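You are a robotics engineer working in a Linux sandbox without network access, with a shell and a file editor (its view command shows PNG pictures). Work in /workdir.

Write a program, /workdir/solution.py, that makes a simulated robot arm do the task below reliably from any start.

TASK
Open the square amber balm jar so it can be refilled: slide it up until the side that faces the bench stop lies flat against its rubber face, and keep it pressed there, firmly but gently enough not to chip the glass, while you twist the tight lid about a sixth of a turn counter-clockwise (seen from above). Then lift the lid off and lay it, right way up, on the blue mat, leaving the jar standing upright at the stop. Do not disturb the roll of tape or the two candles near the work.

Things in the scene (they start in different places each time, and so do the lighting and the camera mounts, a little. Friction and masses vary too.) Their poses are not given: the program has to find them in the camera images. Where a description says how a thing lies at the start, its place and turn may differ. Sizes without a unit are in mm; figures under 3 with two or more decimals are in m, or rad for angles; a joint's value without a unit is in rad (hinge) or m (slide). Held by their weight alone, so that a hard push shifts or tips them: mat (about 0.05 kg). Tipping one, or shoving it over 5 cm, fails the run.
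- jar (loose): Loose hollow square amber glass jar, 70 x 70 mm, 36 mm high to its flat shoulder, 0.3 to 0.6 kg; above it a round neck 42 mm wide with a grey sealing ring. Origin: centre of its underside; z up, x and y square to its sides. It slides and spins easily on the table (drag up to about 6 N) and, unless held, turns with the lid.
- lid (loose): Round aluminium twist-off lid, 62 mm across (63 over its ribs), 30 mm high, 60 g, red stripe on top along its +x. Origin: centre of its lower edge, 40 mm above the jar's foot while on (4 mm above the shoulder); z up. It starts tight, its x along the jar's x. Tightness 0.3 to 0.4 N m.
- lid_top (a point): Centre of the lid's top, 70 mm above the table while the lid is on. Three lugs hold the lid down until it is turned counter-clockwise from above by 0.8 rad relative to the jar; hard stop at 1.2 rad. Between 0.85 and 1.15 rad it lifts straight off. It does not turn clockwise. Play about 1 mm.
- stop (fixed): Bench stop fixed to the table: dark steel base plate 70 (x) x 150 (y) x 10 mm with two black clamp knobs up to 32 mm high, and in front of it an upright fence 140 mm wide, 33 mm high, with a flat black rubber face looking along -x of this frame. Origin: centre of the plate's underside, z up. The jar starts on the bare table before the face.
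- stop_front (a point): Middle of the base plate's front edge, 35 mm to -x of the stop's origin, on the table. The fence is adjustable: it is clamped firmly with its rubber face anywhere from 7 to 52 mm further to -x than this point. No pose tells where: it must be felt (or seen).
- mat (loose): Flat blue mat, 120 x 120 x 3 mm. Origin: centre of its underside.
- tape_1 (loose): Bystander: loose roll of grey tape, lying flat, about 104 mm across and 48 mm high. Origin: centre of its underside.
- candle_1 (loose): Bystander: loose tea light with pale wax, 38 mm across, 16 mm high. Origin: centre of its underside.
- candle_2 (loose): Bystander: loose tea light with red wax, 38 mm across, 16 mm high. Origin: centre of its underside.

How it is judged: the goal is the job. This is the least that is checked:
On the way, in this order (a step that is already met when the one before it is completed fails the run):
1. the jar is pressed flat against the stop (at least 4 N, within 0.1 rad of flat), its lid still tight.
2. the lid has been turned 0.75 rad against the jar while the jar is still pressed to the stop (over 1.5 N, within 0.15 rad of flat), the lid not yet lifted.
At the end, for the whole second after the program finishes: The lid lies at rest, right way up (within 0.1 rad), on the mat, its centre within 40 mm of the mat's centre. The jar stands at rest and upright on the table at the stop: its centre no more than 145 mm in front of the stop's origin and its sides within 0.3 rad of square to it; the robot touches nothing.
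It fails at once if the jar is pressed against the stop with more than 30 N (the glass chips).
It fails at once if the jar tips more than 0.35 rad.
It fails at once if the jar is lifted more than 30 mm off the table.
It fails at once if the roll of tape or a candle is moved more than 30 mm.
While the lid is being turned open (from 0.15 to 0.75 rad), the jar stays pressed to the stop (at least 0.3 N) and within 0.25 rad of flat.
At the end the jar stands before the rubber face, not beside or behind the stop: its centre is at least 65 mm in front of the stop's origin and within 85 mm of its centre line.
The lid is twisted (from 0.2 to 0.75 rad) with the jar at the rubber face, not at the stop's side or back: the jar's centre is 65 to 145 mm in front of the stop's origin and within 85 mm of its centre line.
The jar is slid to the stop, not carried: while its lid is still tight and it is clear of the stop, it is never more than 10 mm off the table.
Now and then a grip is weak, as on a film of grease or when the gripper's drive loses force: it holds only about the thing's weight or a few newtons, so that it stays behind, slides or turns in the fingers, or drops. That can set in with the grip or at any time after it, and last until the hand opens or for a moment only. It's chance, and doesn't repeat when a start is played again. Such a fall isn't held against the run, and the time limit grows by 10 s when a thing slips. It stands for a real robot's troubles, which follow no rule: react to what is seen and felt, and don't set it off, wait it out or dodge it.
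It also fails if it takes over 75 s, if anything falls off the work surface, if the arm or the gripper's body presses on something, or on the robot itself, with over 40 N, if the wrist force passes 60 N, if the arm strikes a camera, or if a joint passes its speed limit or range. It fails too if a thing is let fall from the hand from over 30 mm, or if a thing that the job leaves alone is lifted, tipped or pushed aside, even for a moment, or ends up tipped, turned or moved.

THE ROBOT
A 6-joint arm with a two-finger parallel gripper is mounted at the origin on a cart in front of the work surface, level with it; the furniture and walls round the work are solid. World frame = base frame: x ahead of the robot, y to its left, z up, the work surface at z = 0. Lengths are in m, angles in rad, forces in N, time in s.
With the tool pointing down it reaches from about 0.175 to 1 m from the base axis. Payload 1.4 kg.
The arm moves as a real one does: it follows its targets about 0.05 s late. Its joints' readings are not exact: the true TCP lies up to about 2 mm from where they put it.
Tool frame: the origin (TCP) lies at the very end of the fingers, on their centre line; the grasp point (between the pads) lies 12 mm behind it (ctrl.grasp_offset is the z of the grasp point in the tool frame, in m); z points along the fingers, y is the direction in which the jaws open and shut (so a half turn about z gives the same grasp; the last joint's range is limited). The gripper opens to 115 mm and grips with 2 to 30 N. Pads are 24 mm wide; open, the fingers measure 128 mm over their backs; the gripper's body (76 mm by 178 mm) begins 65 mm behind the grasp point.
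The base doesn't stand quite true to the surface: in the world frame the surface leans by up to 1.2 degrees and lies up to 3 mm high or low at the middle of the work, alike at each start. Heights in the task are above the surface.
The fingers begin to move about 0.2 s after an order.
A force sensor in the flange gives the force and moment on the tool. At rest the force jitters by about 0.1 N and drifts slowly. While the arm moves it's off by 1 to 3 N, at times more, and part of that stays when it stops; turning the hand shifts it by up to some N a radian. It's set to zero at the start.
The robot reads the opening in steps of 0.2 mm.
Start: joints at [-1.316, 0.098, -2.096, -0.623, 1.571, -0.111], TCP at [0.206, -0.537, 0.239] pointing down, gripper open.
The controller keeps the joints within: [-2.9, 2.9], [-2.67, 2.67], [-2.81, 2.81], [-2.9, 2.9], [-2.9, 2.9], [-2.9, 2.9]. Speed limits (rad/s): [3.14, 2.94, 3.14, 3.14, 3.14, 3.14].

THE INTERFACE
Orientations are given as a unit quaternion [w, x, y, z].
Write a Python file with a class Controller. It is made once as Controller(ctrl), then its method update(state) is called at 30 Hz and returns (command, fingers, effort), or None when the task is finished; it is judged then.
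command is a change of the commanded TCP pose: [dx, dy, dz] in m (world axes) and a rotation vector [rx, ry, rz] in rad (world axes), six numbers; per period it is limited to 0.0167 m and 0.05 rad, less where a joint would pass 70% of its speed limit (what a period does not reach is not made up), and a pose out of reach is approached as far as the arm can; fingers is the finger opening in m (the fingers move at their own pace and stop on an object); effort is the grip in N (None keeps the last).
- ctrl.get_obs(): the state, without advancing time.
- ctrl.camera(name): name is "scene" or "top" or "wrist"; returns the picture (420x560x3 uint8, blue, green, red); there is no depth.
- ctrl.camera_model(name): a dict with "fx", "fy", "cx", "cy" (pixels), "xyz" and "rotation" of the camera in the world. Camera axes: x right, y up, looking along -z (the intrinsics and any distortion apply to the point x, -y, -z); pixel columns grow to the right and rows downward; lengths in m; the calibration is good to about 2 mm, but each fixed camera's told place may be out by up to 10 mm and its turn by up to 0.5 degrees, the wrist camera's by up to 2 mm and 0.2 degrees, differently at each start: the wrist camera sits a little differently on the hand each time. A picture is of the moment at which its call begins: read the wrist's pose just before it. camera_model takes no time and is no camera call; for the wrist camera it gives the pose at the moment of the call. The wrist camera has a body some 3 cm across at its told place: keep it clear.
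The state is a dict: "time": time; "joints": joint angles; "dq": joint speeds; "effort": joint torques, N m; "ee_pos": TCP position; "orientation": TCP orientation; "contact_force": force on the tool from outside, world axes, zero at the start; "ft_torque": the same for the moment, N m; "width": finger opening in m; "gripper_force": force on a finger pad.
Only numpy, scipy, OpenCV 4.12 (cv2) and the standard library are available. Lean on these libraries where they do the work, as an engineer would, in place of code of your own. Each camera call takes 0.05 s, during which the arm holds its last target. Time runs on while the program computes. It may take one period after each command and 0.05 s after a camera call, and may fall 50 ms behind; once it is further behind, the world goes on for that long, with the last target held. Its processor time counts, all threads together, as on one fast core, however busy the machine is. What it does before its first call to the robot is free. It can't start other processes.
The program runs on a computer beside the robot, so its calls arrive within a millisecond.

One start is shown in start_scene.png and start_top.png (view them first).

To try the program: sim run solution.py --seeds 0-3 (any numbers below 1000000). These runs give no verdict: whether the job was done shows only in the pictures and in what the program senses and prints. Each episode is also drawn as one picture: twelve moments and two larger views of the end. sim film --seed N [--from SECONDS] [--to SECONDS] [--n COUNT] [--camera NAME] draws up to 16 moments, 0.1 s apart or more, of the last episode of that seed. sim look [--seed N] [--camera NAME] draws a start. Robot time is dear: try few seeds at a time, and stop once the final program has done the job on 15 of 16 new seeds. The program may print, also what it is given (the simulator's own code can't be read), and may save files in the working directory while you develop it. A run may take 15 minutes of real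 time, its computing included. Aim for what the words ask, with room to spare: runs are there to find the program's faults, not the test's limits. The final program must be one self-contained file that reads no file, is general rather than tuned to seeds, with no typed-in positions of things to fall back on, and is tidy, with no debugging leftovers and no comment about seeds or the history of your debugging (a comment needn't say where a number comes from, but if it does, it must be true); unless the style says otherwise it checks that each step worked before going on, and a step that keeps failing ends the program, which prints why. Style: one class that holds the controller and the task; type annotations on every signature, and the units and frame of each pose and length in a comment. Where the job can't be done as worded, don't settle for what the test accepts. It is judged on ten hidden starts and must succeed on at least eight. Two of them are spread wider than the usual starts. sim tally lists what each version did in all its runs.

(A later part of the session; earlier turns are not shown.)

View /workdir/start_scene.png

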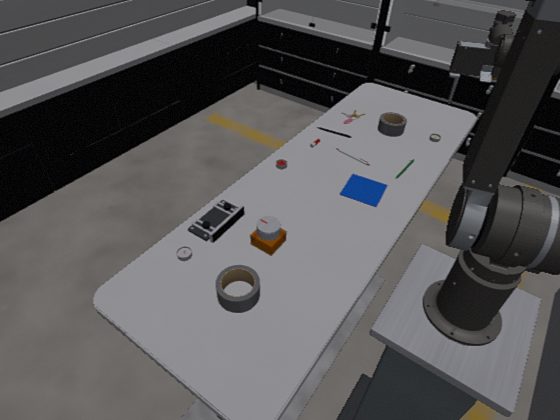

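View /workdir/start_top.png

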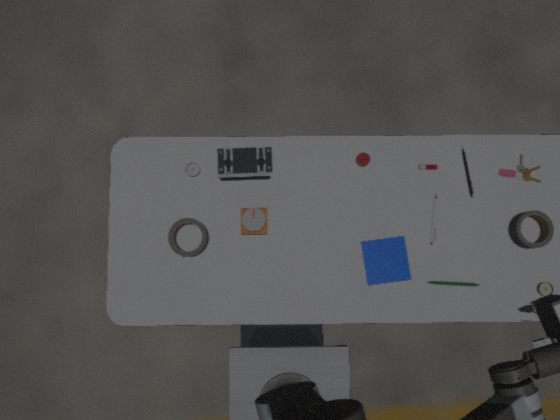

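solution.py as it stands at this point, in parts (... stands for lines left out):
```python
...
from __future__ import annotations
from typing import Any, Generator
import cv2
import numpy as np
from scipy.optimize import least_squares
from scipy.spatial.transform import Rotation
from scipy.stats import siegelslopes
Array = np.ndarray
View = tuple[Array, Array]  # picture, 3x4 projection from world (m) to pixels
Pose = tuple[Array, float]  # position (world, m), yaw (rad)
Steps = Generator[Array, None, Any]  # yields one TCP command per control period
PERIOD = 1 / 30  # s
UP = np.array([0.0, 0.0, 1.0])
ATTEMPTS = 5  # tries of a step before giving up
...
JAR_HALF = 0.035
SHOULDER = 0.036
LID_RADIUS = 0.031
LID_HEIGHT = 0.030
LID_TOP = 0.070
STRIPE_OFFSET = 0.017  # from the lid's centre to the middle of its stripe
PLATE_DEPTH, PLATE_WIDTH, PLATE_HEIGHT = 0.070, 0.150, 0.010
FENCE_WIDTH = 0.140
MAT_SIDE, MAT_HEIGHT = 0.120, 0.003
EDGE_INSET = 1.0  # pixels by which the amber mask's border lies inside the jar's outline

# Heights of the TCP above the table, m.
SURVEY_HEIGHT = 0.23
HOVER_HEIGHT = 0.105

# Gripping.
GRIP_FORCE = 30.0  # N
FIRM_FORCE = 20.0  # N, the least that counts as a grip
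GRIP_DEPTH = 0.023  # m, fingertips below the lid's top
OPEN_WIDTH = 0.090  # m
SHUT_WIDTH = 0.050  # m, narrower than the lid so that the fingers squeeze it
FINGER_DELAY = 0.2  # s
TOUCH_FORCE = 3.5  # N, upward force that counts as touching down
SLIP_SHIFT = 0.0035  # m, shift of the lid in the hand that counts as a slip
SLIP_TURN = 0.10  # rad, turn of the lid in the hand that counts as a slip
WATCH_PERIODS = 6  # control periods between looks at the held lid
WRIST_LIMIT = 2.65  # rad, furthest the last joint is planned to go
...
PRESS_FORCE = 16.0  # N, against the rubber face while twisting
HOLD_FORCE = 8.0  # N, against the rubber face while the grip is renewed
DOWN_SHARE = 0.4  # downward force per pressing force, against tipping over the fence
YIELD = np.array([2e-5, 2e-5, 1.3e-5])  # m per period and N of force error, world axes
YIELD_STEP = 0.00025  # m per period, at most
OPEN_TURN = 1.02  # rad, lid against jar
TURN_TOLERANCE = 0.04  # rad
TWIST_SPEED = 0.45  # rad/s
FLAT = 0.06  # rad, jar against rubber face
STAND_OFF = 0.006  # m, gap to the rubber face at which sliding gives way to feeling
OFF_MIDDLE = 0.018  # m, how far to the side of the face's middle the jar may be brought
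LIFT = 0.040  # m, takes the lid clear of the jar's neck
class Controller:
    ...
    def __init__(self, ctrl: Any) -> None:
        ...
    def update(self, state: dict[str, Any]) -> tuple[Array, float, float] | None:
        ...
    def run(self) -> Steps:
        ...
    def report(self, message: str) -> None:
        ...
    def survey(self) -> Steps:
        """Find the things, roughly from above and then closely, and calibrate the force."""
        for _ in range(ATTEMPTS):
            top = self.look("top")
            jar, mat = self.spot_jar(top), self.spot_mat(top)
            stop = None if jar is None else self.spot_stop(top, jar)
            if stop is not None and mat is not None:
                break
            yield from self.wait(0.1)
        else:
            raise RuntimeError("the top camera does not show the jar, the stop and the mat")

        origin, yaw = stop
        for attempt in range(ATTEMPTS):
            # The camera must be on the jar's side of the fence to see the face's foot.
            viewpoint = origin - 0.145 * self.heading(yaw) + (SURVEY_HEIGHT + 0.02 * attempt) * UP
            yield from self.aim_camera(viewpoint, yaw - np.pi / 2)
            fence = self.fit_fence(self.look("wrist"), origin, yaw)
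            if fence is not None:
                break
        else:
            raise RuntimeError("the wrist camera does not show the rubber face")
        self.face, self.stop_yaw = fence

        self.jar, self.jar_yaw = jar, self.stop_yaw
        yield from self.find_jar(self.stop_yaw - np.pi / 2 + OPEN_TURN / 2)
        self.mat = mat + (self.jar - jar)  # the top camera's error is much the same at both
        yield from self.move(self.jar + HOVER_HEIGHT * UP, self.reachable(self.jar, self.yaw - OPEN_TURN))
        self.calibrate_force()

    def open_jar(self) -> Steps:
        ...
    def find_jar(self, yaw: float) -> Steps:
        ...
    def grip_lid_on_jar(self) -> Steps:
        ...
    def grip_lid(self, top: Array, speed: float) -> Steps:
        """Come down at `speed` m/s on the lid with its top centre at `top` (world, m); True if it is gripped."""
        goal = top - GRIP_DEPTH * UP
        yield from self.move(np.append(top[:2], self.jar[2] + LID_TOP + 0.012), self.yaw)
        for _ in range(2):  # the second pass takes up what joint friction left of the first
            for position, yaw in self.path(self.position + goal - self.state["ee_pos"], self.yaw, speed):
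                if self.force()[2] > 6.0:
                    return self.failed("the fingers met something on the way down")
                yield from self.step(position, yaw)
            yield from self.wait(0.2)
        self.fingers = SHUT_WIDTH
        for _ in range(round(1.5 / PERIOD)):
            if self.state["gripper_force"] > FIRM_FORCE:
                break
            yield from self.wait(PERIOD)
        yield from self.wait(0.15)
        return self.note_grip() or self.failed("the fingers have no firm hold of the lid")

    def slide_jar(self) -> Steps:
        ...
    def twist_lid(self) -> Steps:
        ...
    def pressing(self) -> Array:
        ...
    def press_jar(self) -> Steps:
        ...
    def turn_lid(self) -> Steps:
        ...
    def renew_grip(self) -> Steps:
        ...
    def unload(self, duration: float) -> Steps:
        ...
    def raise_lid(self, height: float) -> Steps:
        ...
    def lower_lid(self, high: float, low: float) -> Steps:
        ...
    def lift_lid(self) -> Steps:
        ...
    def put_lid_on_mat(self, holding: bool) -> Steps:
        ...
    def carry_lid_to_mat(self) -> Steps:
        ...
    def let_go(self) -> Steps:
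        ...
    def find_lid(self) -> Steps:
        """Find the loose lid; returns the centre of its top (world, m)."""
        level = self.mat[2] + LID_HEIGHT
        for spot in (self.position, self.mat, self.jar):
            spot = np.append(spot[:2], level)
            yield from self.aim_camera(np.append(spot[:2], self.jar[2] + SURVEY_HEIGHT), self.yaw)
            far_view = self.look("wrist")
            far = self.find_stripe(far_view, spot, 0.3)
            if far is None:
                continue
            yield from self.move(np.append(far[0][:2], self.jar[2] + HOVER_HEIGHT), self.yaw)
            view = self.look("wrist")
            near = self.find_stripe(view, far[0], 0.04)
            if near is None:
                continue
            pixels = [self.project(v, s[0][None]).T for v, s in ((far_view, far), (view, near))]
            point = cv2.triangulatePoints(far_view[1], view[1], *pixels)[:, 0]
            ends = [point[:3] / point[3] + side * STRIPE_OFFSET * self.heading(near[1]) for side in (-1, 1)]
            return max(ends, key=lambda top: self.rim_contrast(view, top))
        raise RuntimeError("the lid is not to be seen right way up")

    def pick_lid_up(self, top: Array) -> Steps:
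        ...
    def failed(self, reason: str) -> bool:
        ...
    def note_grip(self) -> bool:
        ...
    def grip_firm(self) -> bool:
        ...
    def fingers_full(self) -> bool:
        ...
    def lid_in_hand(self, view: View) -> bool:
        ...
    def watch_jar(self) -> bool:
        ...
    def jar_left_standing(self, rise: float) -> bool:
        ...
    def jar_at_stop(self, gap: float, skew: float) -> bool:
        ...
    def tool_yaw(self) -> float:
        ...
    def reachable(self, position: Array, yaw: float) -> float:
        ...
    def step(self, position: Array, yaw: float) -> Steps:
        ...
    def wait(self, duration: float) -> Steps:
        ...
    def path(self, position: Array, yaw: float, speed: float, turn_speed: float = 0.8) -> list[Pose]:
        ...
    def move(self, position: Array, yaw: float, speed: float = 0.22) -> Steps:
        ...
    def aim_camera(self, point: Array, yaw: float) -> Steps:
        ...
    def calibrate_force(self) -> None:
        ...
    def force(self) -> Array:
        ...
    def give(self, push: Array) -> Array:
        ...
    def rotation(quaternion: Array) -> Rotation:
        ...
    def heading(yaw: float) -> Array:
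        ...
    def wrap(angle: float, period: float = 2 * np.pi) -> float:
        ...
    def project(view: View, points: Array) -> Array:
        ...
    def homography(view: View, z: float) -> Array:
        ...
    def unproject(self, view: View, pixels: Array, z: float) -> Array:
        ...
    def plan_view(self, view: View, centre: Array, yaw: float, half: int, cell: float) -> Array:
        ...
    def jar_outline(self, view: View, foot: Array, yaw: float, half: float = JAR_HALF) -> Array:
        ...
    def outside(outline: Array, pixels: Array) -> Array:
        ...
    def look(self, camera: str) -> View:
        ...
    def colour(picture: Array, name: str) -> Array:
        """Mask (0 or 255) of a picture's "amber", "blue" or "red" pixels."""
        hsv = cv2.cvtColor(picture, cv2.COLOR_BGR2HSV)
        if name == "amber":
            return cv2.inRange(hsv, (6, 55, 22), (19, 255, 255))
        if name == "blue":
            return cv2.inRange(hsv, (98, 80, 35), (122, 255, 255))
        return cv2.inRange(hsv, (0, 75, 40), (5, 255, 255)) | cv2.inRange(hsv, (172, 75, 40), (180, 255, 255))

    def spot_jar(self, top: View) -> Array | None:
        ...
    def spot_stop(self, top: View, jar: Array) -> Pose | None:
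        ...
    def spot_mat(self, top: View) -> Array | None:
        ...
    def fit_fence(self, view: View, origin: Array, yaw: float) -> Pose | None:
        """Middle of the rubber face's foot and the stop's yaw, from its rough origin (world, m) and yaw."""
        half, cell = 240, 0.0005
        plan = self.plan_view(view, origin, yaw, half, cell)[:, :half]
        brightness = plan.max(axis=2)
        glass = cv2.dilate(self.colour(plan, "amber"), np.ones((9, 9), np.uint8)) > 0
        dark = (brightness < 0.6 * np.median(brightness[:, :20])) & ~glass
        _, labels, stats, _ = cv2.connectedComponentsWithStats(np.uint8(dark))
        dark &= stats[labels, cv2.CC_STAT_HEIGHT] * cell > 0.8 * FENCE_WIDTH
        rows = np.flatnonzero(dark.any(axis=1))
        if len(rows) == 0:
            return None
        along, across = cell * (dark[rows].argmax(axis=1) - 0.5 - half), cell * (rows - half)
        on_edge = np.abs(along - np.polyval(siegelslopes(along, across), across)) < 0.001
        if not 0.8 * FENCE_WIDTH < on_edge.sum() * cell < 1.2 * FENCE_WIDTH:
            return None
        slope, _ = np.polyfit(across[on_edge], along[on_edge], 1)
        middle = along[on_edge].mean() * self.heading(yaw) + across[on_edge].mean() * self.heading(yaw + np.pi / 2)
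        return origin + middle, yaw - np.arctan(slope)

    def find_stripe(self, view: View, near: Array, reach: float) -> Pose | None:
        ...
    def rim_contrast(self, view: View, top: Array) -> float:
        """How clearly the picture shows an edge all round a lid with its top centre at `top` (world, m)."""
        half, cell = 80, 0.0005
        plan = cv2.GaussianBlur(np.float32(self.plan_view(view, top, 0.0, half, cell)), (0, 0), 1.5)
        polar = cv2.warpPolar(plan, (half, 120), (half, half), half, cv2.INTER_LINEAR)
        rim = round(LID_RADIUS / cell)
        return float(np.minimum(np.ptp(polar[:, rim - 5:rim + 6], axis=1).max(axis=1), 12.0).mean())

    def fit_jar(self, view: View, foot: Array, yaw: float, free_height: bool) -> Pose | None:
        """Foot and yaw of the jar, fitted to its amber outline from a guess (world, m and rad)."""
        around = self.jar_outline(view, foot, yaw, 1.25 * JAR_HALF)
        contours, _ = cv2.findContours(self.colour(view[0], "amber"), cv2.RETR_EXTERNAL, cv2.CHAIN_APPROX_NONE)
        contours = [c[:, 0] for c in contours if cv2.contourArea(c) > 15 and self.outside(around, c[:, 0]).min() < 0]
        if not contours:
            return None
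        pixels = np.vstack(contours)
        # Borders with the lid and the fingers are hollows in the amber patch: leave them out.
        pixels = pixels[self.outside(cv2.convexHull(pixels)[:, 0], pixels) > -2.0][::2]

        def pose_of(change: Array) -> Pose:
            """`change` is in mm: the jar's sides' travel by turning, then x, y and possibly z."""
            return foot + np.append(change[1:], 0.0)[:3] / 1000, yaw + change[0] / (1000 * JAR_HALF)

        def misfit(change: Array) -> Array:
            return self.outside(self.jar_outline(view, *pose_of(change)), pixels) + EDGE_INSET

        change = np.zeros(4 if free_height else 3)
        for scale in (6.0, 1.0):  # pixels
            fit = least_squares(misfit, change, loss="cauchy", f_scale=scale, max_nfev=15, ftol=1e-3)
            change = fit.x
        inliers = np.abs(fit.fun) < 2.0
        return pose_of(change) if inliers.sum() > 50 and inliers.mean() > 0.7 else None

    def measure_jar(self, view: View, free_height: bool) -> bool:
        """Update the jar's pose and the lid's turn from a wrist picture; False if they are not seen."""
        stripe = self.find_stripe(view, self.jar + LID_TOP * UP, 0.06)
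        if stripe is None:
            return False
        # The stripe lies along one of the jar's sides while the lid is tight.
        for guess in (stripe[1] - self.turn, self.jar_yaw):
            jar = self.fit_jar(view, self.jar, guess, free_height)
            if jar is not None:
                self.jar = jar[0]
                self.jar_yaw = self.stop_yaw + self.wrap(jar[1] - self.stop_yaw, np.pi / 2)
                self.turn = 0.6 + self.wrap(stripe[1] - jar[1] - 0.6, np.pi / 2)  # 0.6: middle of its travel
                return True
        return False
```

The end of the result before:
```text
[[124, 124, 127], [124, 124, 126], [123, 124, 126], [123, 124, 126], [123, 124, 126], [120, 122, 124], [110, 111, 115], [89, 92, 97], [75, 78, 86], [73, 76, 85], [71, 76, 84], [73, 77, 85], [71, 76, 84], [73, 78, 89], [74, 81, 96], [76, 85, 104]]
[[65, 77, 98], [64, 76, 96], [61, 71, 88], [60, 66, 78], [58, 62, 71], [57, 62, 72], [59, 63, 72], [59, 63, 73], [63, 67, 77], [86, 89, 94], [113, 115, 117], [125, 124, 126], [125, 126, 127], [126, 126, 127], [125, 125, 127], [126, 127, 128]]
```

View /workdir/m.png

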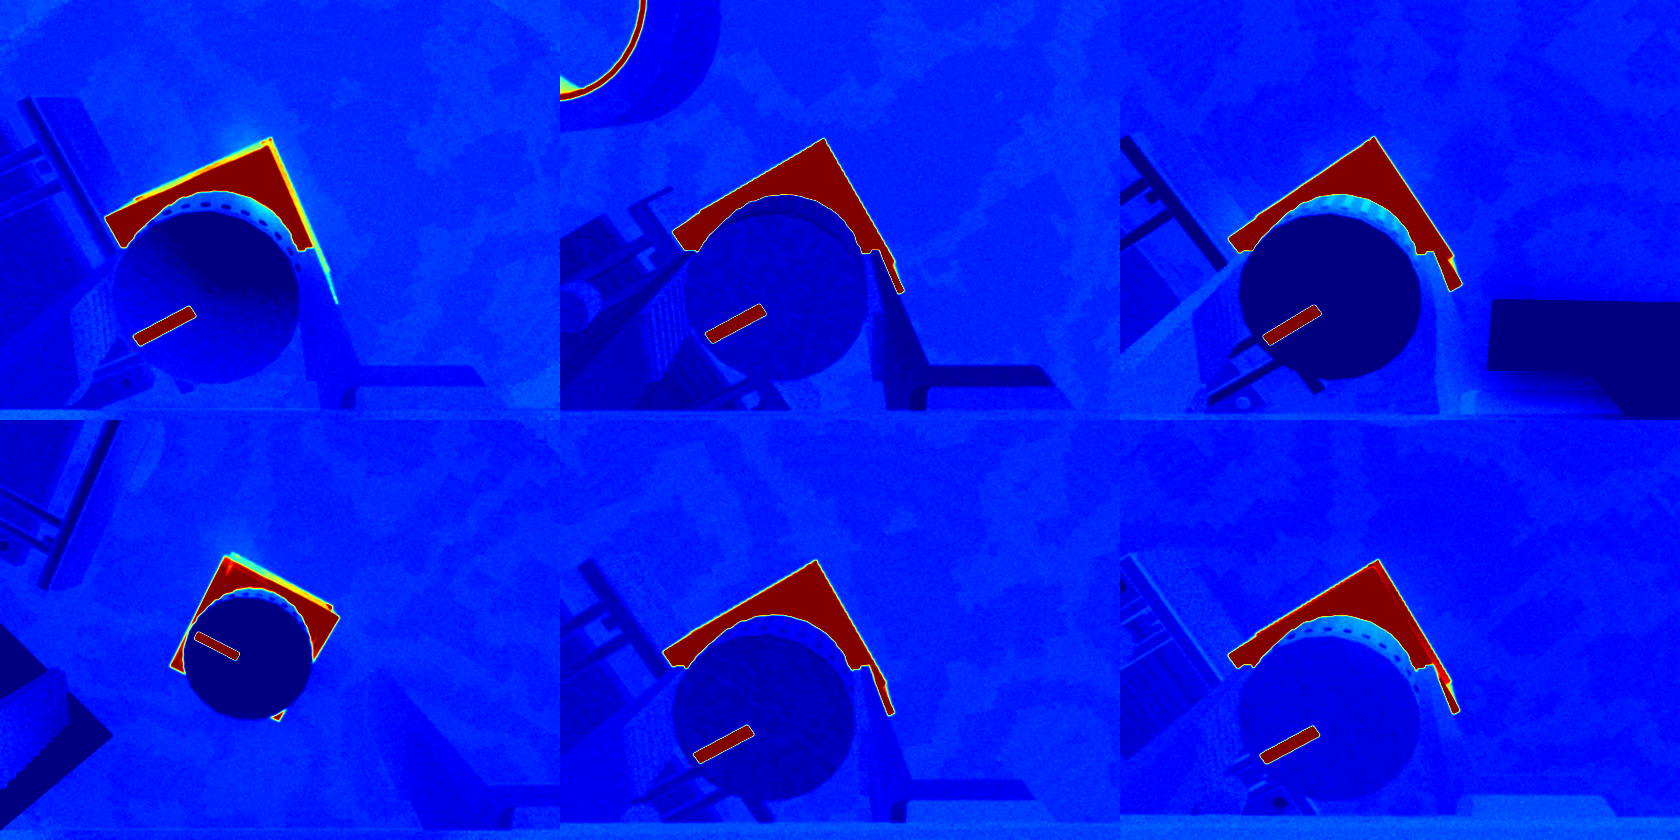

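```bash
cd /workdir; cp solution.py v1.py; python3 - <<'E'
s=open('solution.py').read()
def rep(a,b):
    global s
    assert s.count(a)==1,(a,s.count(a)); s=s.replace(a,b)
def between(a,b,new):
    global s
    i=s.index(a); j=s.index(b,i); s=s[:i]+new+s[j:]
rep("EDGE_INSET = 1.0  # pixels by which the amber mask's border lies inside the jar's outline\n","")
rep("(6, 55, 22)","(6, 45, 22)"); rep("(0, 75, 40)","(0, 60, 40)"); rep("(172, 75, 40)","(172, 60, 40)")
rep("brightness < 0.6 *","brightness < 0.68 *")
rep("origin - 0.145 * self.heading(yaw) + (SURVEY_HEIGHT + 0.02 * attempt) * UP","origin - (0.145 - 0.015 * (attempt % 2) + 0.01 * attempt) * self.heading(yaw) + (SURVEY_HEIGHT + 0.03 * attempt) * UP")
between("            viewpoint = origin","            fence = self.fit_fence",'''            viewpoint = origin - (0.145 + 0.02 * attempt) * self.heading(yaw) + (SURVEY_HEIGHT + 0.02 * attempt) * UP
            yield from self.aim_camera(viewpoint, yaw - np.pi / 2 + 0.15 * attempt)
''')
between("    def fit_jar(","    def measure_jar(",'''    def amber_border(self, view: View, jar: Pose) -> Array:
        """Pixels on the outer border of the amber patches about a guess of the jar's foot and yaw."""
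        around = self.jar_outline(view, *jar, 1.25 * JAR_HALF)
        contours, _ = cv2.findContours(self.colour(view[0], "amber"), cv2.RETR_EXTERNAL, cv2.CHAIN_APPROX_NONE)
        contours = [c[:, 0] for c in contours if cv2.contourArea(c) > 15 and self.outside(around, c[:, 0]).min() < 0]
        if not contours:
            return np.zeros((0, 2))
        pixels = np.vstack(contours)
        # Borders with the lid and the fingers are hollows in the patches: leave them out.
        return pixels[self.outside(cv2.convexHull(pixels)[:, 0], pixels) > -2.0][::2]

    def glass_edges(self, view: View, jar: Pose) -> Array:
        """Pixels of the sharpest edges out of the glass near the outline of the jar's foot and yaw.

        Unlike a colour threshold, these stay in place when haze on the lens pales the glass.
        """
        outline = self.jar_outline(view, *jar)
        offsets = np.arange(-9.0, 9.5, 0.5)  # pixels, outwards
        rays = []
        for start, end in zip(outline, np.roll(outline, -1, axis=0)):
            length = np.linalg.norm(end - start)
            normal = (end - start)[::-1] * [1, -1] / length
            rays.extend(start + (end - start) * at / length + np.outer(offsets, normal) for at in np.arange(2, length, 3))
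        rays = np.float32(rays)
        profiles = cv2.remap(np.float32(view[0]), rays, None, cv2.INTER_LINEAR)
        inner, outer, rows = profiles[:, :-6], profiles[:, 6:], np.arange(len(rays))
        warm_inner, warm_outer = inner[..., 2] - inner[..., 0], outer[..., 2] - outer[..., 0]
        contrast = np.linalg.norm(outer - inner, axis=2) * (warm_inner > warm_outer + 3) * (warm_inner > 4)
        best = contrast.argmax(axis=1)
        # Within the best step, the edge is at the centroid of the change.
        window = best[:, None] + np.arange(7)
        change = np.linalg.norm(np.diff(profiles[rows[:, None], window], axis=1), axis=2) + 1e-6
        spots = rays[rows[:, None], window]
        edges = np.einsum("ij,ijk->ik", change / change.sum(axis=1, keepdims=True), (spots[:, 1:] + spots[:, :-1]) / 2)
        return edges[contrast[rows, best] > 15]

    def fit_jar(self, view: View, foot: Array, yaw: float, free_height: bool) -> Pose | None:
        """Foot and yaw of the jar, fitted to its outline from a guess (world, m and rad)."""

        def pose_of(change: Array) -> Pose:
            """`change` is in mm: the travel of the jar's sides by turning, then world x, y and possibly z."""
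            return foot + np.append(change[1:], 0.0)[:3] / 1000, yaw + change[0] / (1000 * JAR_HALF)

        def misfit(change: Array, pixels: Array) -> Array:
            return self.outside(self.jar_outline(view, *pose_of(change)), pixels)

        change = np.zeros(4 if free_height else 3)
        for detect, scale in ((self.amber_border, 6.0), (self.glass_edges, 2.0), (self.glass_edges, 0.5)):  # pixels
            pixels = detect(view, pose_of(change))
            if len(pixels) < 30:
                return None
            fit = least_squares(misfit, change, args=(pixels,), loss="cauchy", f_scale=scale, max_nfev=10, ftol=1e-3)
            change = fit.x
        inliers = np.abs(fit.fun) < 1.5
        self.dbg = (inliers.sum(), inliers.mean())
        return pose_of(change) if inliers.sum() > 30 and inliers.mean() > 0.5 else None

''')
open('solution.py','w').write(s)
E
cat > an10.py <<'E'
import pickle,glob,cv2,numpy as np,time
from solution import *
np.set_printoptions(precision=3,suppress=True,linewidth=200)
c=Controller.__new__(Controller);rng=np.random.default_rng(0)
def wb(p):
    t=np.maximum(np.percentile(p[::8,::8],85,axis=(0,1)),1.);return cv2.transform(p,np.diag(t.mean()/t))
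def smudge(v,at,a):
    y,x=np.mgrid[:420,:560];w=(a*np.exp(-((x-at[0])**2+(y-at[1])**2)/2/rng.uniform(30,70)**2))[...,None]
    return (np.uint8(v[0]*(1-w)+w*(cv2.GaussianBlur(v[0],(0,0),30)*.8+28)+.5),v[1])
for f in sorted(glob.glob('d/e_*.pk')):
    log,P,n=pickle.load(open(f,'rb')); th=np.arctan2(n[1],n[0]); j=np.array([.4336,.0231,0] if '440' in f else [.478,.013,0])
    print(f,'z',np.array([c.fit_jar((wb(P[i][2][0]),P[i][2][1]),j,th,True)[0][2]*1000 for i in range(1,8)]))
    print('  lifted',c.fit_jar((wb(P[-1][2][0]),P[-1][2][1]),P[-1][1]['ee_pos']*[1,1,0],th,True),c.dbg)
for v,foot,yaw,fh in pickle.load(open('d/bad.pk','rb'))[:2]: print('bad',c.fit_jar(v,foot,yaw,False),c.dbg,c.fit_jar(v,foot,yaw,True),c.dbg)
for f in sorted(glob.glob('d/r_*.pk')):
    log,P,n,meas=pickle.load(open(f,'rb')); V={round(t,3):(wb(cv2.imdecode(v[0],1)),v[1]) for t,v in P}
    th=np.arctan2(n[1],n[0]); E=[];S=[];D=[];T=0;ms=0
    z=c.fit_jar(V[round(meas[1][0],3)],meas[1][2],th+meas[1][3],True)[0][2]
    for k,m in enumerate(meas):
        v=V.get(round(m[0],3))
        if v is None: continue
        g=np.r_[m[2][:2],z]; t=time.time(); r=c.fit_jar(v,g+[.003,.003,0],th+m[3]+.05,k<2); T=max(T,time.time()-t); D.append(c.dbg)
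        E.append([np.nan]*2 if r is None else [1000*np.linalg.norm(r[0]-g),r[1]-th-m[3]])
        for _ in range(8 if k<2 else 1):
            vs=smudge(v,c.project(v,g[None]+[0,0,.036])[0]+rng.uniform(-90,90,2),.6); r2=c.fit_jar(vs,g+rng.uniform(-1,1,3)*([.015,.015,.003] if k<2 else [.005,.005,0]),th+m[3]+.05,k<2)
            S.append([np.nan]*2 if r2 is None or r is None else [1000*np.linalg.norm(r2[0]-r[0]),r2[1]-r[1]]); ms+=c.find_stripe(vs,g+LID_TOP*UP,.04) is None
    top=(wb(cv2.imdecode(P[0][1][0],1)),P[0][1][1]); st=c.spot_stop(top,c.spot_jar(top)); v1=(wb(cv2.imdecode(P[1][1][0],1)),P[1][1][1]); fe=c.fit_fence(v1,*st)
    fs=[c.fit_fence(smudge(v1,c.project(v1,fe[0][None])[0]+rng.uniform(-60,60,2),.6),*st) for _ in range(8)]
    print(f,'dz %.4f'%(z-meas[1][2][2]),'clean',np.abs(E).max(0),np.min(D,0),'smudged',np.nanmax(np.abs(S),0),'miss',np.isnan(S).any(1).sum(),'/',len(S),'stripe miss',ms,'t %.3f'%T,'fence',np.array([np.nan if x is None else x[1]-th for x in [fe]+fs]))
E
python3 an10.py
```

```text
d/e_440.pk z [-0.146  1.602  1.367  2.101  2.19   2.432  2.416]
  lifted (array([ 0.481, -0.001,  0.001]), np.float64(-0.2894856497500622)) (np.int64(88), np.float64(0.946236559139785))
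d/e_472.pk z [-0.66   0.295  0.008  0.508  0.482  0.708  0.751]
  lifted (array([ 0.566,  0.013, -0.001]), np.float64(0.2700842632009714)) (np.int64(89), np.float64(0.978021978021978))
bad (array([ 0.531,  0.117, -0.004]), np.float64(-3.134792994875304)) (np.int64(105), np.float64(0.813953488372093)) (array([0.531, 0.117, 0.002]), np.float64(-3.13373274875119)) (np.int64(113), np.float64(0.837037037037037))
bad (array([ 0.531,  0.117, -0.004]), np.float64(0.006843508342343846)) (np.int64(105), np.float64(0.813953488372093)) (array([0.531, 0.117, 0.002]), np.float64(0.007869059777856447)) (np.int64(113), np.float64(0.837037037037037))
d/r_392_-150.pk dz -0.0007 clean [0.509 0.003] [95.     0.803] smudged [0.057 0.001] miss 0 / 50 stripe miss 0 t 0.015 fence [ 0.001 -0.    -0.006 -0.008  0.006  0.    -0.001 -0.004 -0.008]
d/r_428_118.pk dz 0.0001 clean [1.074 0.004] [81.     0.669] smudged [0.165 0.001] miss 0 / 48 stripe miss 0 t 0.014 fence [-0.001  0.001 -0.006 -0.004  0.013  0.007 -0.012 -0.006  0.006]
d/r_463_142.pk dz 0.0062 clean [4.3   0.031] [110.      0.821] smudged [0.076 0.001] miss 0 / 43 stripe miss 0 t 0.015 fence [-0.004 -0.016    nan -0.    -0.01     nan -0.013  0.002    nan]
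d/r_472_106.pk dz -0.0002 clean [0.508 0.004] [89.     0.762] smudged [0.14  0.001] miss 0 / 47 stripe miss 0 t 0.016 fence [ 0.     0.005 -0.     0.002 -0.001 -0.001  0.006  0.001 -0.002]
d/r_474_-88.pk dz 0.0002 clean [1.505 0.004] [80.     0.641] smudged [0.179 0.001] miss 0 / 50 stripe miss 0 t 0.016 fence [ 0.001  0.001  0.001  0.004  0.005 -0.004  0.003  0.003  0.   ]
d/r_494_-98.pk dz -0.0002 clean [0.38  0.004] [85.    0.73] smudged [0.06  0.001] miss 0 / 50 stripe miss 0 t 0.016 fence [ 0.     0.001  0.002 -0.001 -0.002  0.001  0.002 -0.006  0.001]
```

```bash
cd /workdir; python3 - <<'E'
s=open('solution.py').read()
def rep(a,b):
    global s
    assert s.count(a)==1,(a,s.count(a)); s=s.replace(a,b)
rep("brightness < 0.68 *","brightness < 0.75 *")
rep('''        along, across = cell * (dark[rows].argmax(axis=1) - 0.5 - half), cell * (rows - half)
''','''        # The foot is the steepest fall in brightness close to where each row first turns dark.
        fall = -cv2.Sobel(brightness, cv2.CV_32F, 1, 0, ksize=5)[rows]
        close = np.abs(np.arange(half) - dark[rows].argmax(axis=1)[:, None]) * cell < 0.004
        along, across = cell * ((fall * close).argmax(axis=1) - half), cell * (rows - half)
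''')
rep('''        view = self.look("wrist")
        seen = self.measure_jar(view, free_height=False)
        return self.lid_in_hand(view) and (seen or self.failed("the jar is not seen under the hand"))
''','''        for _ in range(2):
            view = self.look("wrist")
            seen = self.measure_jar(view, free_height=False)
            if not self.lid_in_hand(view):
                return False
            if seen:
                return True
        return self.failed("the jar is not seen under the hand")
''')
rep('''            rays.extend(start + (end - start) * at / length + np.outer(offsets, normal) for at in np.arange(2, length, 3))
''','''            feet = start + np.outer(np.arange(2, length, 3) / length, end - start)
            rays.extend(feet[:, None] + np.outer(offsets, normal))
''')
open('solution.py','w').write(s)
E
python3 an10.py | grep fence | sed 's/.*fence/fence/'; sed -i '/self.dbg/d' solution.py; awk 'length>120{print FILENAME": "FNR": "length}' solution.py; cat solution.py dev_tail.py > dev.py; sim run dev.py --seeds 2000,125,158 | grep -v drawn
```

```text
fence [0.    0.001 0.001 0.    0.    0.001 0.001 0.001 0.001]
fence [ 0.    -0.     0.     0.001  0.     0.     0.     0.001  0.   ]
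fence [-0.008 -0.008 -0.007 -0.007 -0.008 -0.007 -0.008 -0.007 -0.007]
fence [0.    0.001 0.    0.001 0.    0.    0.    0.001 0.001]
fence [0.002 0.002 0.002 0.003 0.002 0.003 0.003 0.002 0.002]
fence [ 0.     0.    -0.     0.    -0.     0.    -0.     0.     0.001]
seed 2000: ran (34.06 s, 0.49 s of it while the program computed)
  peaks (forces smoothed over 0.04 s; joint_speed as a share of its limit): {'wrist_N': 18.66, 'joint_speed': 0.4}
  printed:
    id 463_142
     18.6 s  the lid is turned 1.00 rad
    lid-mat [-0.0011 -0.0016  0.0283] lid-wristmat [ 0.001  -0.0009]
     32.3 s  done: the jar is open at the stop and its lid lies on the mat
    press max 16.2 twist min 14.0 skew max 0.005 end gap -0.9 skew -0.000 z 0.0021 q6max 2.23
seed 125: ran (31.07 s, 0.47 s of it while the program computed)
  peaks (forces smoothed over 0.04 s; joint_speed as a share of its limit): {'wrist_N': 18.79, 'joint_speed': 0.41}
  printed:
    id 476_116
     17.6 s  the lid is turned 1.00 rad
    lid-mat [-0.0021 -0.0015  0.0306] lid-wristmat [-0.0031  0.0016]
     29.4 s  done: the jar is open at the stop and its lid lies on the mat
    press max 16.7 twist min 12.9 skew max 0.003 end gap -0.4 skew 0.004 z 0.0010 q6max 2.52
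seed 158: ran (38.5 s, 0.55 s of it while the program computed)
  peaks (forces smoothed over 0.04 s; joint_speed as a share of its limit): {'wrist_N': 19.55, 'joint_speed': 0.48}
  printed:
    id 468_48
     13.4 s  the grip gave way (61.6 mm, 6 N)
     24.7 s  the lid is turned 1.00 rad
    lid-mat [-0.0014 -0.0025  0.0282] lid-wristmat [-0.0004 -0.0056]
     36.7 s  done: the jar is open at the stop and its lid lies on the mat
    press max 17.7 twist min 14.2 skew max 0.007 end gap -0.7 skew 0.002 z -0.0009 q6max 2.27
3 run
```

```bash
cd /workdir; grep -v "'drop'" hook_a.py | sed 's/s.turn>0.3/s.turn>0.12/' > hook_d.py; cat solution.py dev_tail.py hook_d.py > dev.py; sim run dev.py --seeds 9 | grep -v drawn; sim run solution.py --seeds 3000-3007
```

```text
seed 9: ran (37.04 s, 0.47 s of it while the program computed)
  peaks (forces smoothed over 0.04 s; joint_speed as a share of its limit): {'wrist_N': 20.77, 'joint_speed': 0.42}
  printed:
    id 482_46
    inject weak 15.2583
     15.3 s  the grip gave way (62.3 mm, 3 N)
     15.4 s  renewing the grip with the jar kept pressed
     23.4 s  the lid is turned 1.00 rad
    lid-mat [-0.     -0.0034  0.0288] lid-wristmat [-0.0027 -0.0045]
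     35.3 s  done: the jar is open at the stop and its lid lies on the mat
    press max 19.0 twist min 5.3 skew max 0.003 end gap -0.8 skew -0.001 z 0.0017 q6max 2.21
1 run
seed 3000: ran (31.05 s, 0.08 s of it while the program computed)
  peaks (forces smoothed over 0.04 s; joint_speed as a share of its limit): {'wrist_N': 19.31, 'joint_speed': 0.4}
  printed:
     17.6 s  the lid is turned 1.00 rad
     29.7 s  done: the jar is open at the stop and its lid lies on the mat
seed 3001: ran (31.41 s, 0.07 s of it while the program computed)
  peaks (forces smoothed over 0.04 s; joint_speed as a share of its limit): {'wrist_N': 19.13, 'joint_speed': 0.45}
  printed:
     18.8 s  the lid is turned 1.00 rad
     30.1 s  done: the jar is open at the stop and its lid lies on the mat
seed 3002: ran (36.18 s, 0.11 s of it while the program computed)
  peaks (forces smoothed over 0.04 s; joint_speed as a share of its limit): {'wrist_N': 19.0, 'joint_speed': 0.44}
  printed:
     10.1 s  the grip gave way (61.4 mm, 5 N)
     22.4 s  the lid is turned 1.00 rad
     34.8 s  done: the jar is open at the stop and its lid lies on the mat
seed 3003: ran (30.62 s, 0.07 s of it while the program computed)
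  peaks (forces smoothed over 0.04 s; joint_speed as a share of its limit): {'wrist_N': 18.89, 'joint_speed': 0.45}
  printed:
     17.7 s  the lid is turned 1.00 rad
     29.3 s  done: the jar is open at the stop and its lid lies on the mat
seed 3004: ran (31.17 s, 0.08 s of it while the program computed)
  peaks (forces smoothed over 0.04 s; joint_speed as a share of its limit): {'wrist_N': 18.99, 'joint_speed': 0.4}
  printed:
     18.1 s  the lid is turned 1.00 rad
     29.8 s  done: the jar is open at the stop and its lid lies on the mat
seed 3005: ran (31.51 s, 0.09 s of it while the program computed)
  peaks (forces smoothed over 0.04 s; joint_speed as a share of its limit): {'wrist_N': 19.2, 'joint_speed': 0.43}
  printed:
     17.7 s  the lid is turned 1.00 rad
     30.2 s  done: the jar is open at the stop and its lid lies on the mat
seed 3006: ran (32.31 s, 0.09 s of it while the program computed)
  peaks (forces smoothed over 0.04 s; joint_speed as a share of its limit): {'wrist_N': 19.1, 'joint_speed': 0.42}
  printed:
     18.7 s  the lid is turned 1.00 rad
     31.0 s  done: the jar is open at the stop and its lid lies on the mat
seed 3007: ran (35.54 s, 0.09 s of it while the program computed)
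  peaks (forces smoothed over 0.04 s; joint_speed as a share of its limit): {'wrist_N': 18.76, 'joint_speed': 0.47}
  printed:
     10.0 s  the lid slipped in the fingers
     22.5 s  the lid is turned 1.00 rad
     34.2 s  done: the jar is open at the stop and its lid lies on the mat
seed 3000 drawn, picture: /workdir/pics/film_49_3000.png
seed 3001 drawn, picture: /workdir/pics/film_49_3001.png
seed 3002 drawn, picture: /workdir/pics/film_49_3002.png
seed 3003 drawn, picture: /workdir/pics/film_49_3003.png
seed 3004 drawn, picture: /workdir/pics/film_49_3004.png
seed 3005 drawn, picture: /workdir/pics/film_49_3005.png
seed 3006 drawn, picture: /workdir/pics/film_49_3006.png
seed 3007 drawn, picture: /workdir/pics/film_49_3007.png
8 run
```

```bash
cd /workdir; sim run solution.py --seeds 3008-3015 | grep -v drawn; python3 -c "
import cv2,glob,numpy as np
T=[]
for s in range(3000,3016):
    im=cv2.imread(glob.glob(f'pics/film_*_{s}.png')[0]); a=cv2.resize(im[675:,:600],(300,228),interpolation=cv2.INTER_AREA); b=im[785:1013,720:1140]
    t=np.hstack([a,b]); cv2.putText(t,str(s),(5,20),0,.7,(0,0,255),2); T.append(t)
T+= [T[0]*0]*2
cv2.imwrite('m.png',np.vstack([np.hstack(T[i*3:i*3+3]) for i in range(6)]))"; sim tally
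```

View /workdir/m.png

```text
seed 3008: ran (40.73 s, 0.08 s of it while the program computed)
  peaks (forces smoothed over 0.04 s; joint_speed as a share of its limit): {'wrist_N': 19.23, 'joint_speed': 0.45}
  printed:
     16.0 s  the lid slipped in the fingers
     27.4 s  the lid is turned 1.00 rad
     39.4 s  done: the jar is open at the stop and its lid lies on the mat
seed 3009: ran (30.47 s, 0.08 s of it while the program computed)
  peaks (forces smoothed over 0.04 s; joint_speed as a share of its limit): {'wrist_N': 19.84, 'joint_speed': 0.46}
  printed:
     17.6 s  the lid is turned 1.00 rad
     29.1 s  done: the jar is open at the stop and its lid lies on the mat
seed 3010: ran (30.83 s, 0.08 s of it while the program computed)
  peaks (forces smoothed over 0.04 s; joint_speed as a share of its limit): {'wrist_N': 19.27, 'joint_speed': 0.43}
  printed:
     17.4 s  the lid is turned 1.00 rad
     29.5 s  done: the jar is open at the stop and its lid lies on the mat
seed 3011: ran (30.82 s, 0.1 s of it while the program computed)
  peaks (forces smoothed over 0.04 s; joint_speed as a share of its limit): {'wrist_N': 19.77, 'joint_speed': 0.46}
  printed:
     17.5 s  the lid is turned 1.00 rad
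     29.5 s  done: the jar is open at the stop and its lid lies on the mat
seed 3012: ran (30.66 s, 0.07 s of it while the program computed)
  peaks (forces smoothed over 0.04 s; joint_speed as a share of its limit): {'wrist_N': 19.03, 'joint_speed': 0.46}
  printed:
     17.7 s  the lid is turned 1.00 rad
     29.3 s  done: the jar is open at the stop and its lid lies on the mat
seed 3013: ran (39.03 s, 0.07 s of it while the program computed)
  peaks (forces smoothed over 0.04 s; joint_speed as a share of its limit): {'wrist_N': 18.65, 'joint_speed': 0.47}
  printed:
      9.1 s  the grip gave way (61.1 mm, 6 N)
     14.1 s  the grip gave way (60.9 mm, 4 N)
     26.4 s  the lid is turned 0.99 rad
     37.7 s  done: the jar is open at the stop and its lid lies on the mat
seed 3014: ran (30.13 s, 0.1 s of it while the program computed)
  peaks (forces smoothed over 0.04 s; joint_speed as a share of its limit): {'wrist_N': 18.51, 'joint_speed': 0.45}
  printed:
     16.1 s  the lid is turned 1.00 rad
     28.8 s  done: the jar is open at the stop and its lid lies on the mat
seed 3015: ran (31.71 s, 0.07 s of it while the program computed)
  peaks (forces smoothed over 0.04 s; joint_speed as a share of its limit): {'wrist_N': 19.36, 'joint_speed': 0.5}
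  printed:
     17.7 s  the lid is turned 1.00 rad
     30.4 s  done: the jar is open at the stop and its lid lies on the mat
8 run
versions 1-1: 1 runs
version 2, probe.py: 4 runs, on seeds 0-3; peak wrist force 2 N, highest fall 0 mm, largest shift of a thing to be left alone 0 mm
version 3, exp.py: 2 runs, on seeds 0-1; peak wrist force 42 N, highest fall 0 mm, largest shift of a thing to be left alone 0 mm
version 4, dev.py: 3 runs, on seeds 0-2; peak wrist force 20 N, highest fall 0 mm, largest shift of a thing to be left alone 0 mm
version 5, dev.py: 2 runs, on seeds 3-4; peak wrist force 55 N, highest fall 30 mm, largest shift of a thing to be left alone 0 mm
version 6, dev.py: 8 runs, on seeds 5-12; peak wrist force 19 N, highest fall 0 mm, largest shift of a thing to be left alone 0 mm
version 7, dev.py: 3 runs, on seeds 116,118,130; peak wrist force 19 N, highest fall 67 mm, largest shift of a thing to be left alone 0 mm
version 8, dev.py: 5 runs, on seeds 100,123,130,138,144; peak wrist force 20 N, highest fall 0 mm, largest shift of a thing to be left alone 0 mm
version 9, solution.py: 8 runs, on seeds 2000-2007; peak wrist force 20 N, highest fall 0 mm, largest shift of a thing to be left alone 0 mm
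version 10, dev.py: 1 runs, on seeds 2000; peak wrist force 18 N, highest fall 0 mm, largest shift of a thing to be left alone 0 mm
version 11, dev.py: 3 runs, on seeds 125,158,2000; peak wrist force 20 N, highest fall 0 mm, largest shift of a thing to be left alone 0 mm
version 12, dev.py: 1 runs, on seeds 9; peak wrist force 21 N, highest fall 0 mm, largest shift of a thing to be left alone 0 mm
version 13, solution.py as it stands: 16 runs, on seeds 3000-3015; peak wrist force 20 N, highest fall 0 mm, largest shift of a thing to be left alone 0 mm
```

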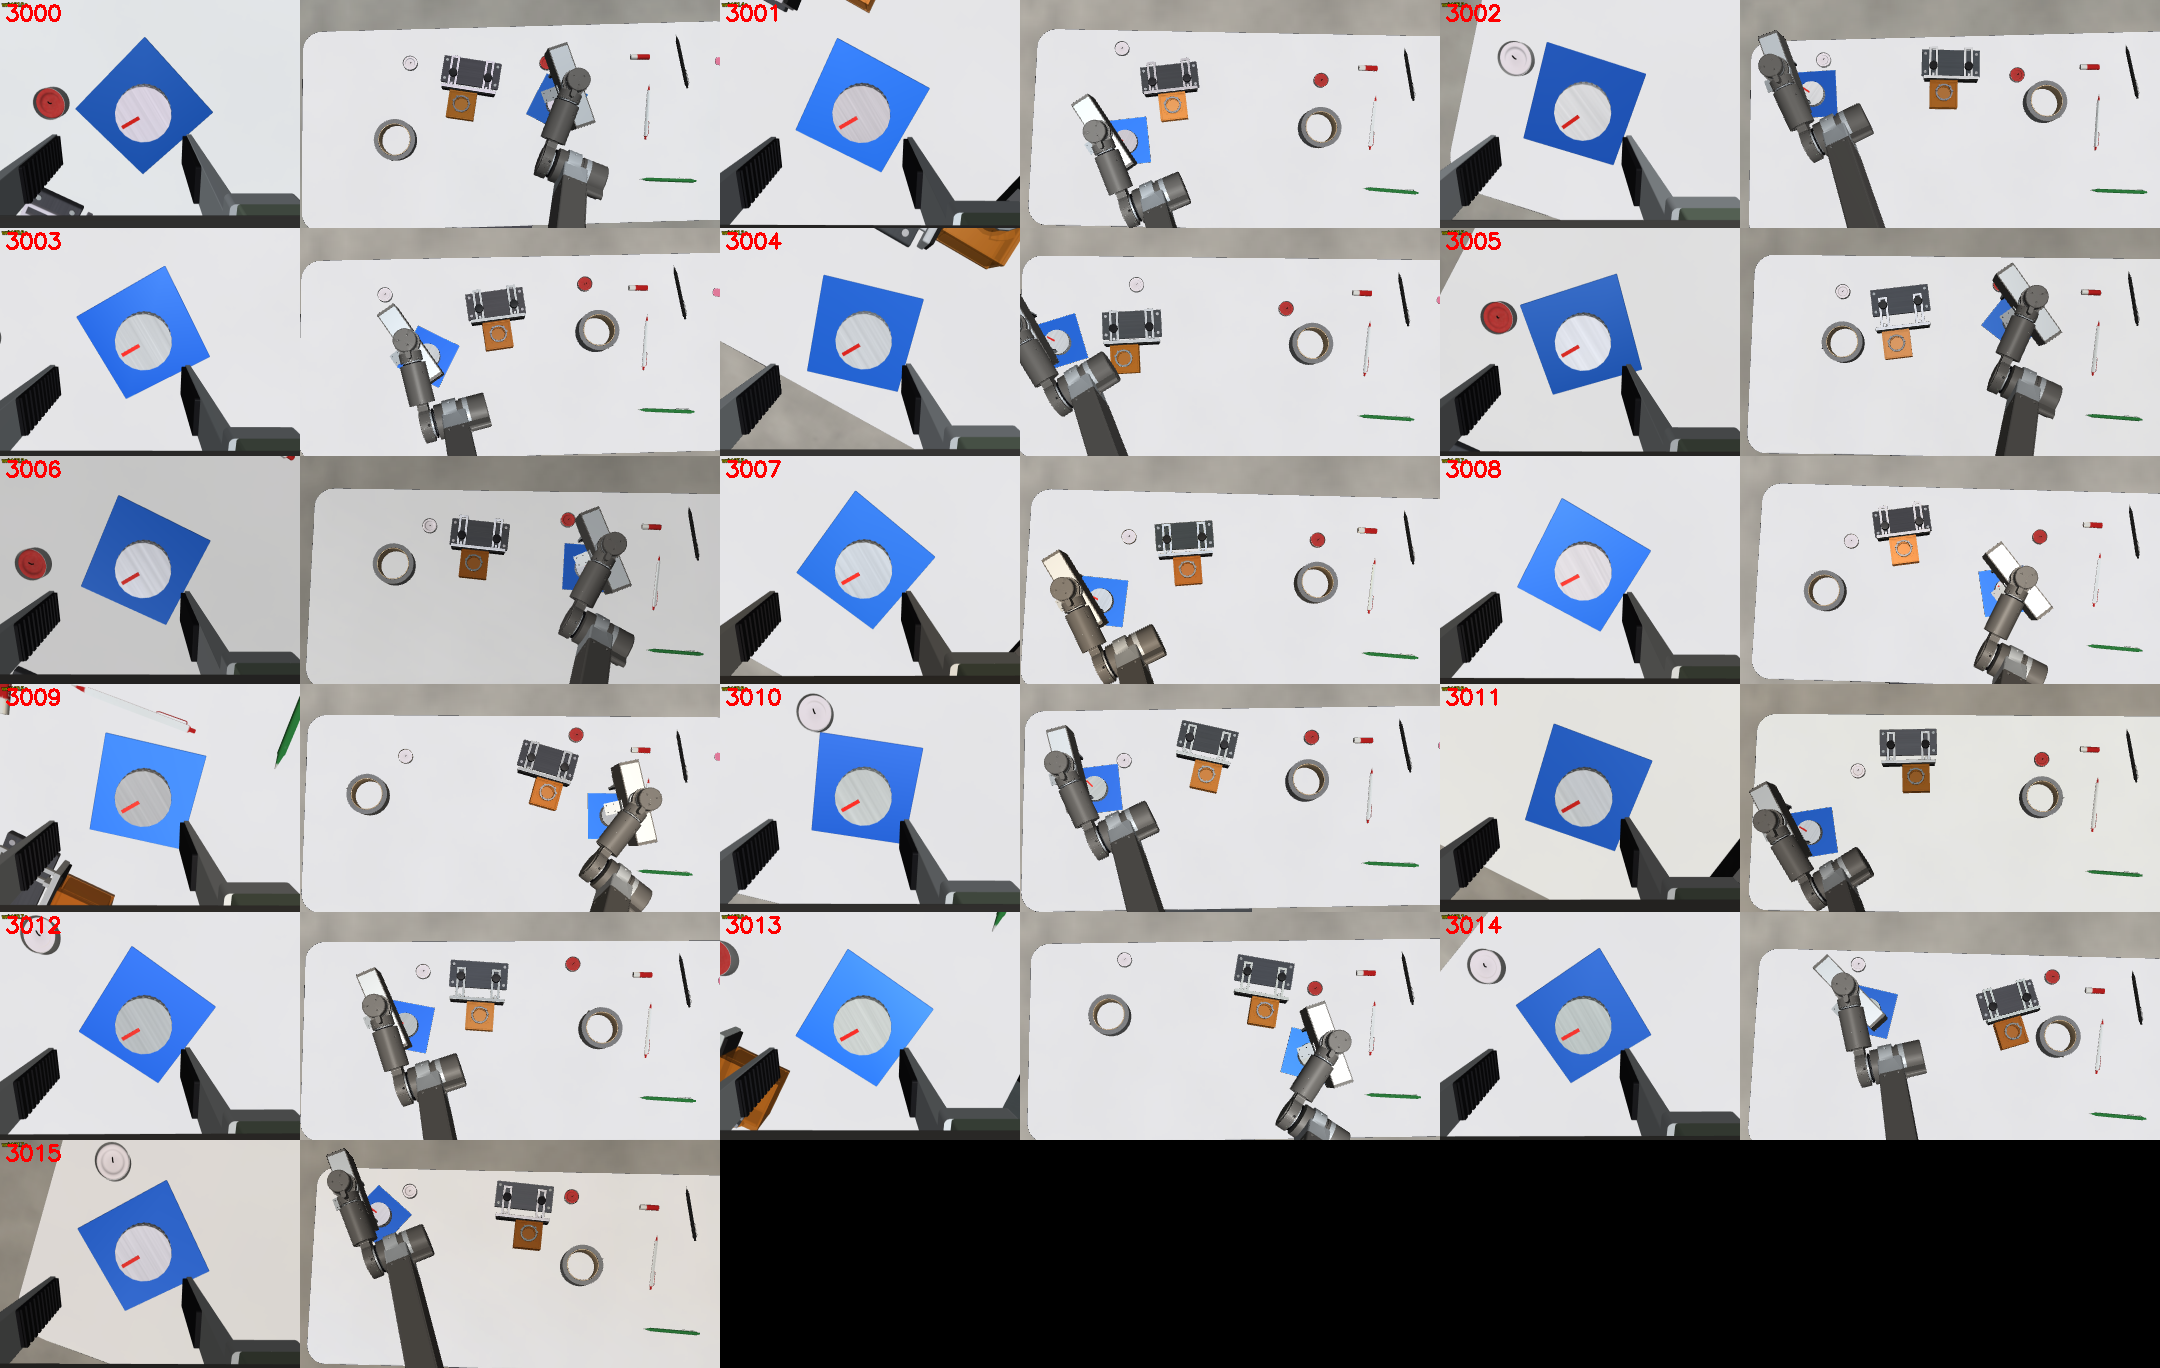

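```bash
cd /workdir; sim film --seed 3008 --from 14.6 --to 17.0 --n 16 --camera wrist; grep -nE "dbg|seed|open\(" solution.py; python3 -m pyflakes solution.py 2>/dev/null; wc -l solution.py
```

```text
picture: /workdir/pics/part_5_3008.png
761 solution.py
```

View /workdir/pics/part_5_3008.png

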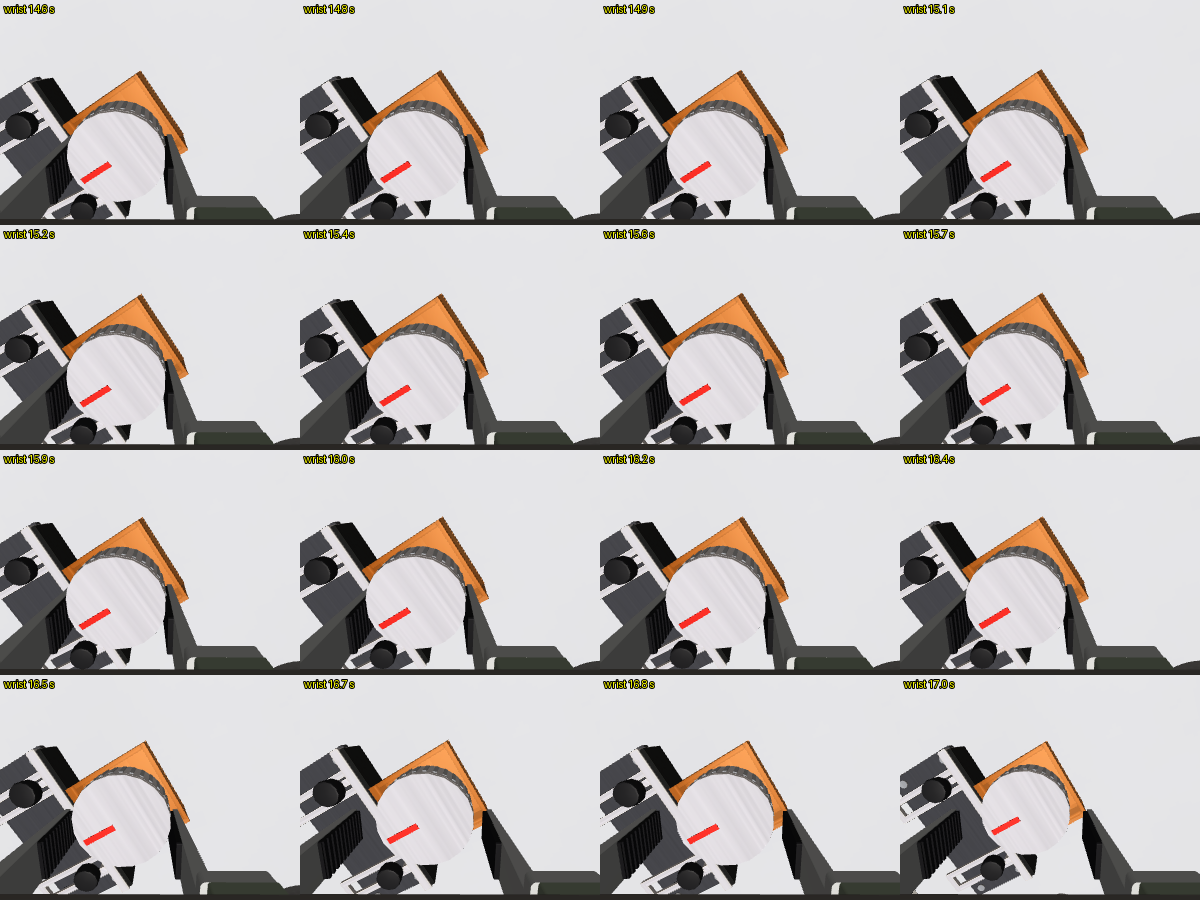

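```bash
cd /workdir; rm -rf d an*.py hook_*.py dev*.py exp*.py plot*.py probe.py show.py v1.py m.png m2.png __pycache__; ls; sim tally | tail -1
```

```text
pics
solution.py
start_scene.png
start_top.png
version 13, solution.py as it stands: 16 runs, on seeds 3000-3015; peak wrist force 20 N, highest fall 0 mm, largest shift of a thing to be left alone 0 mm
```

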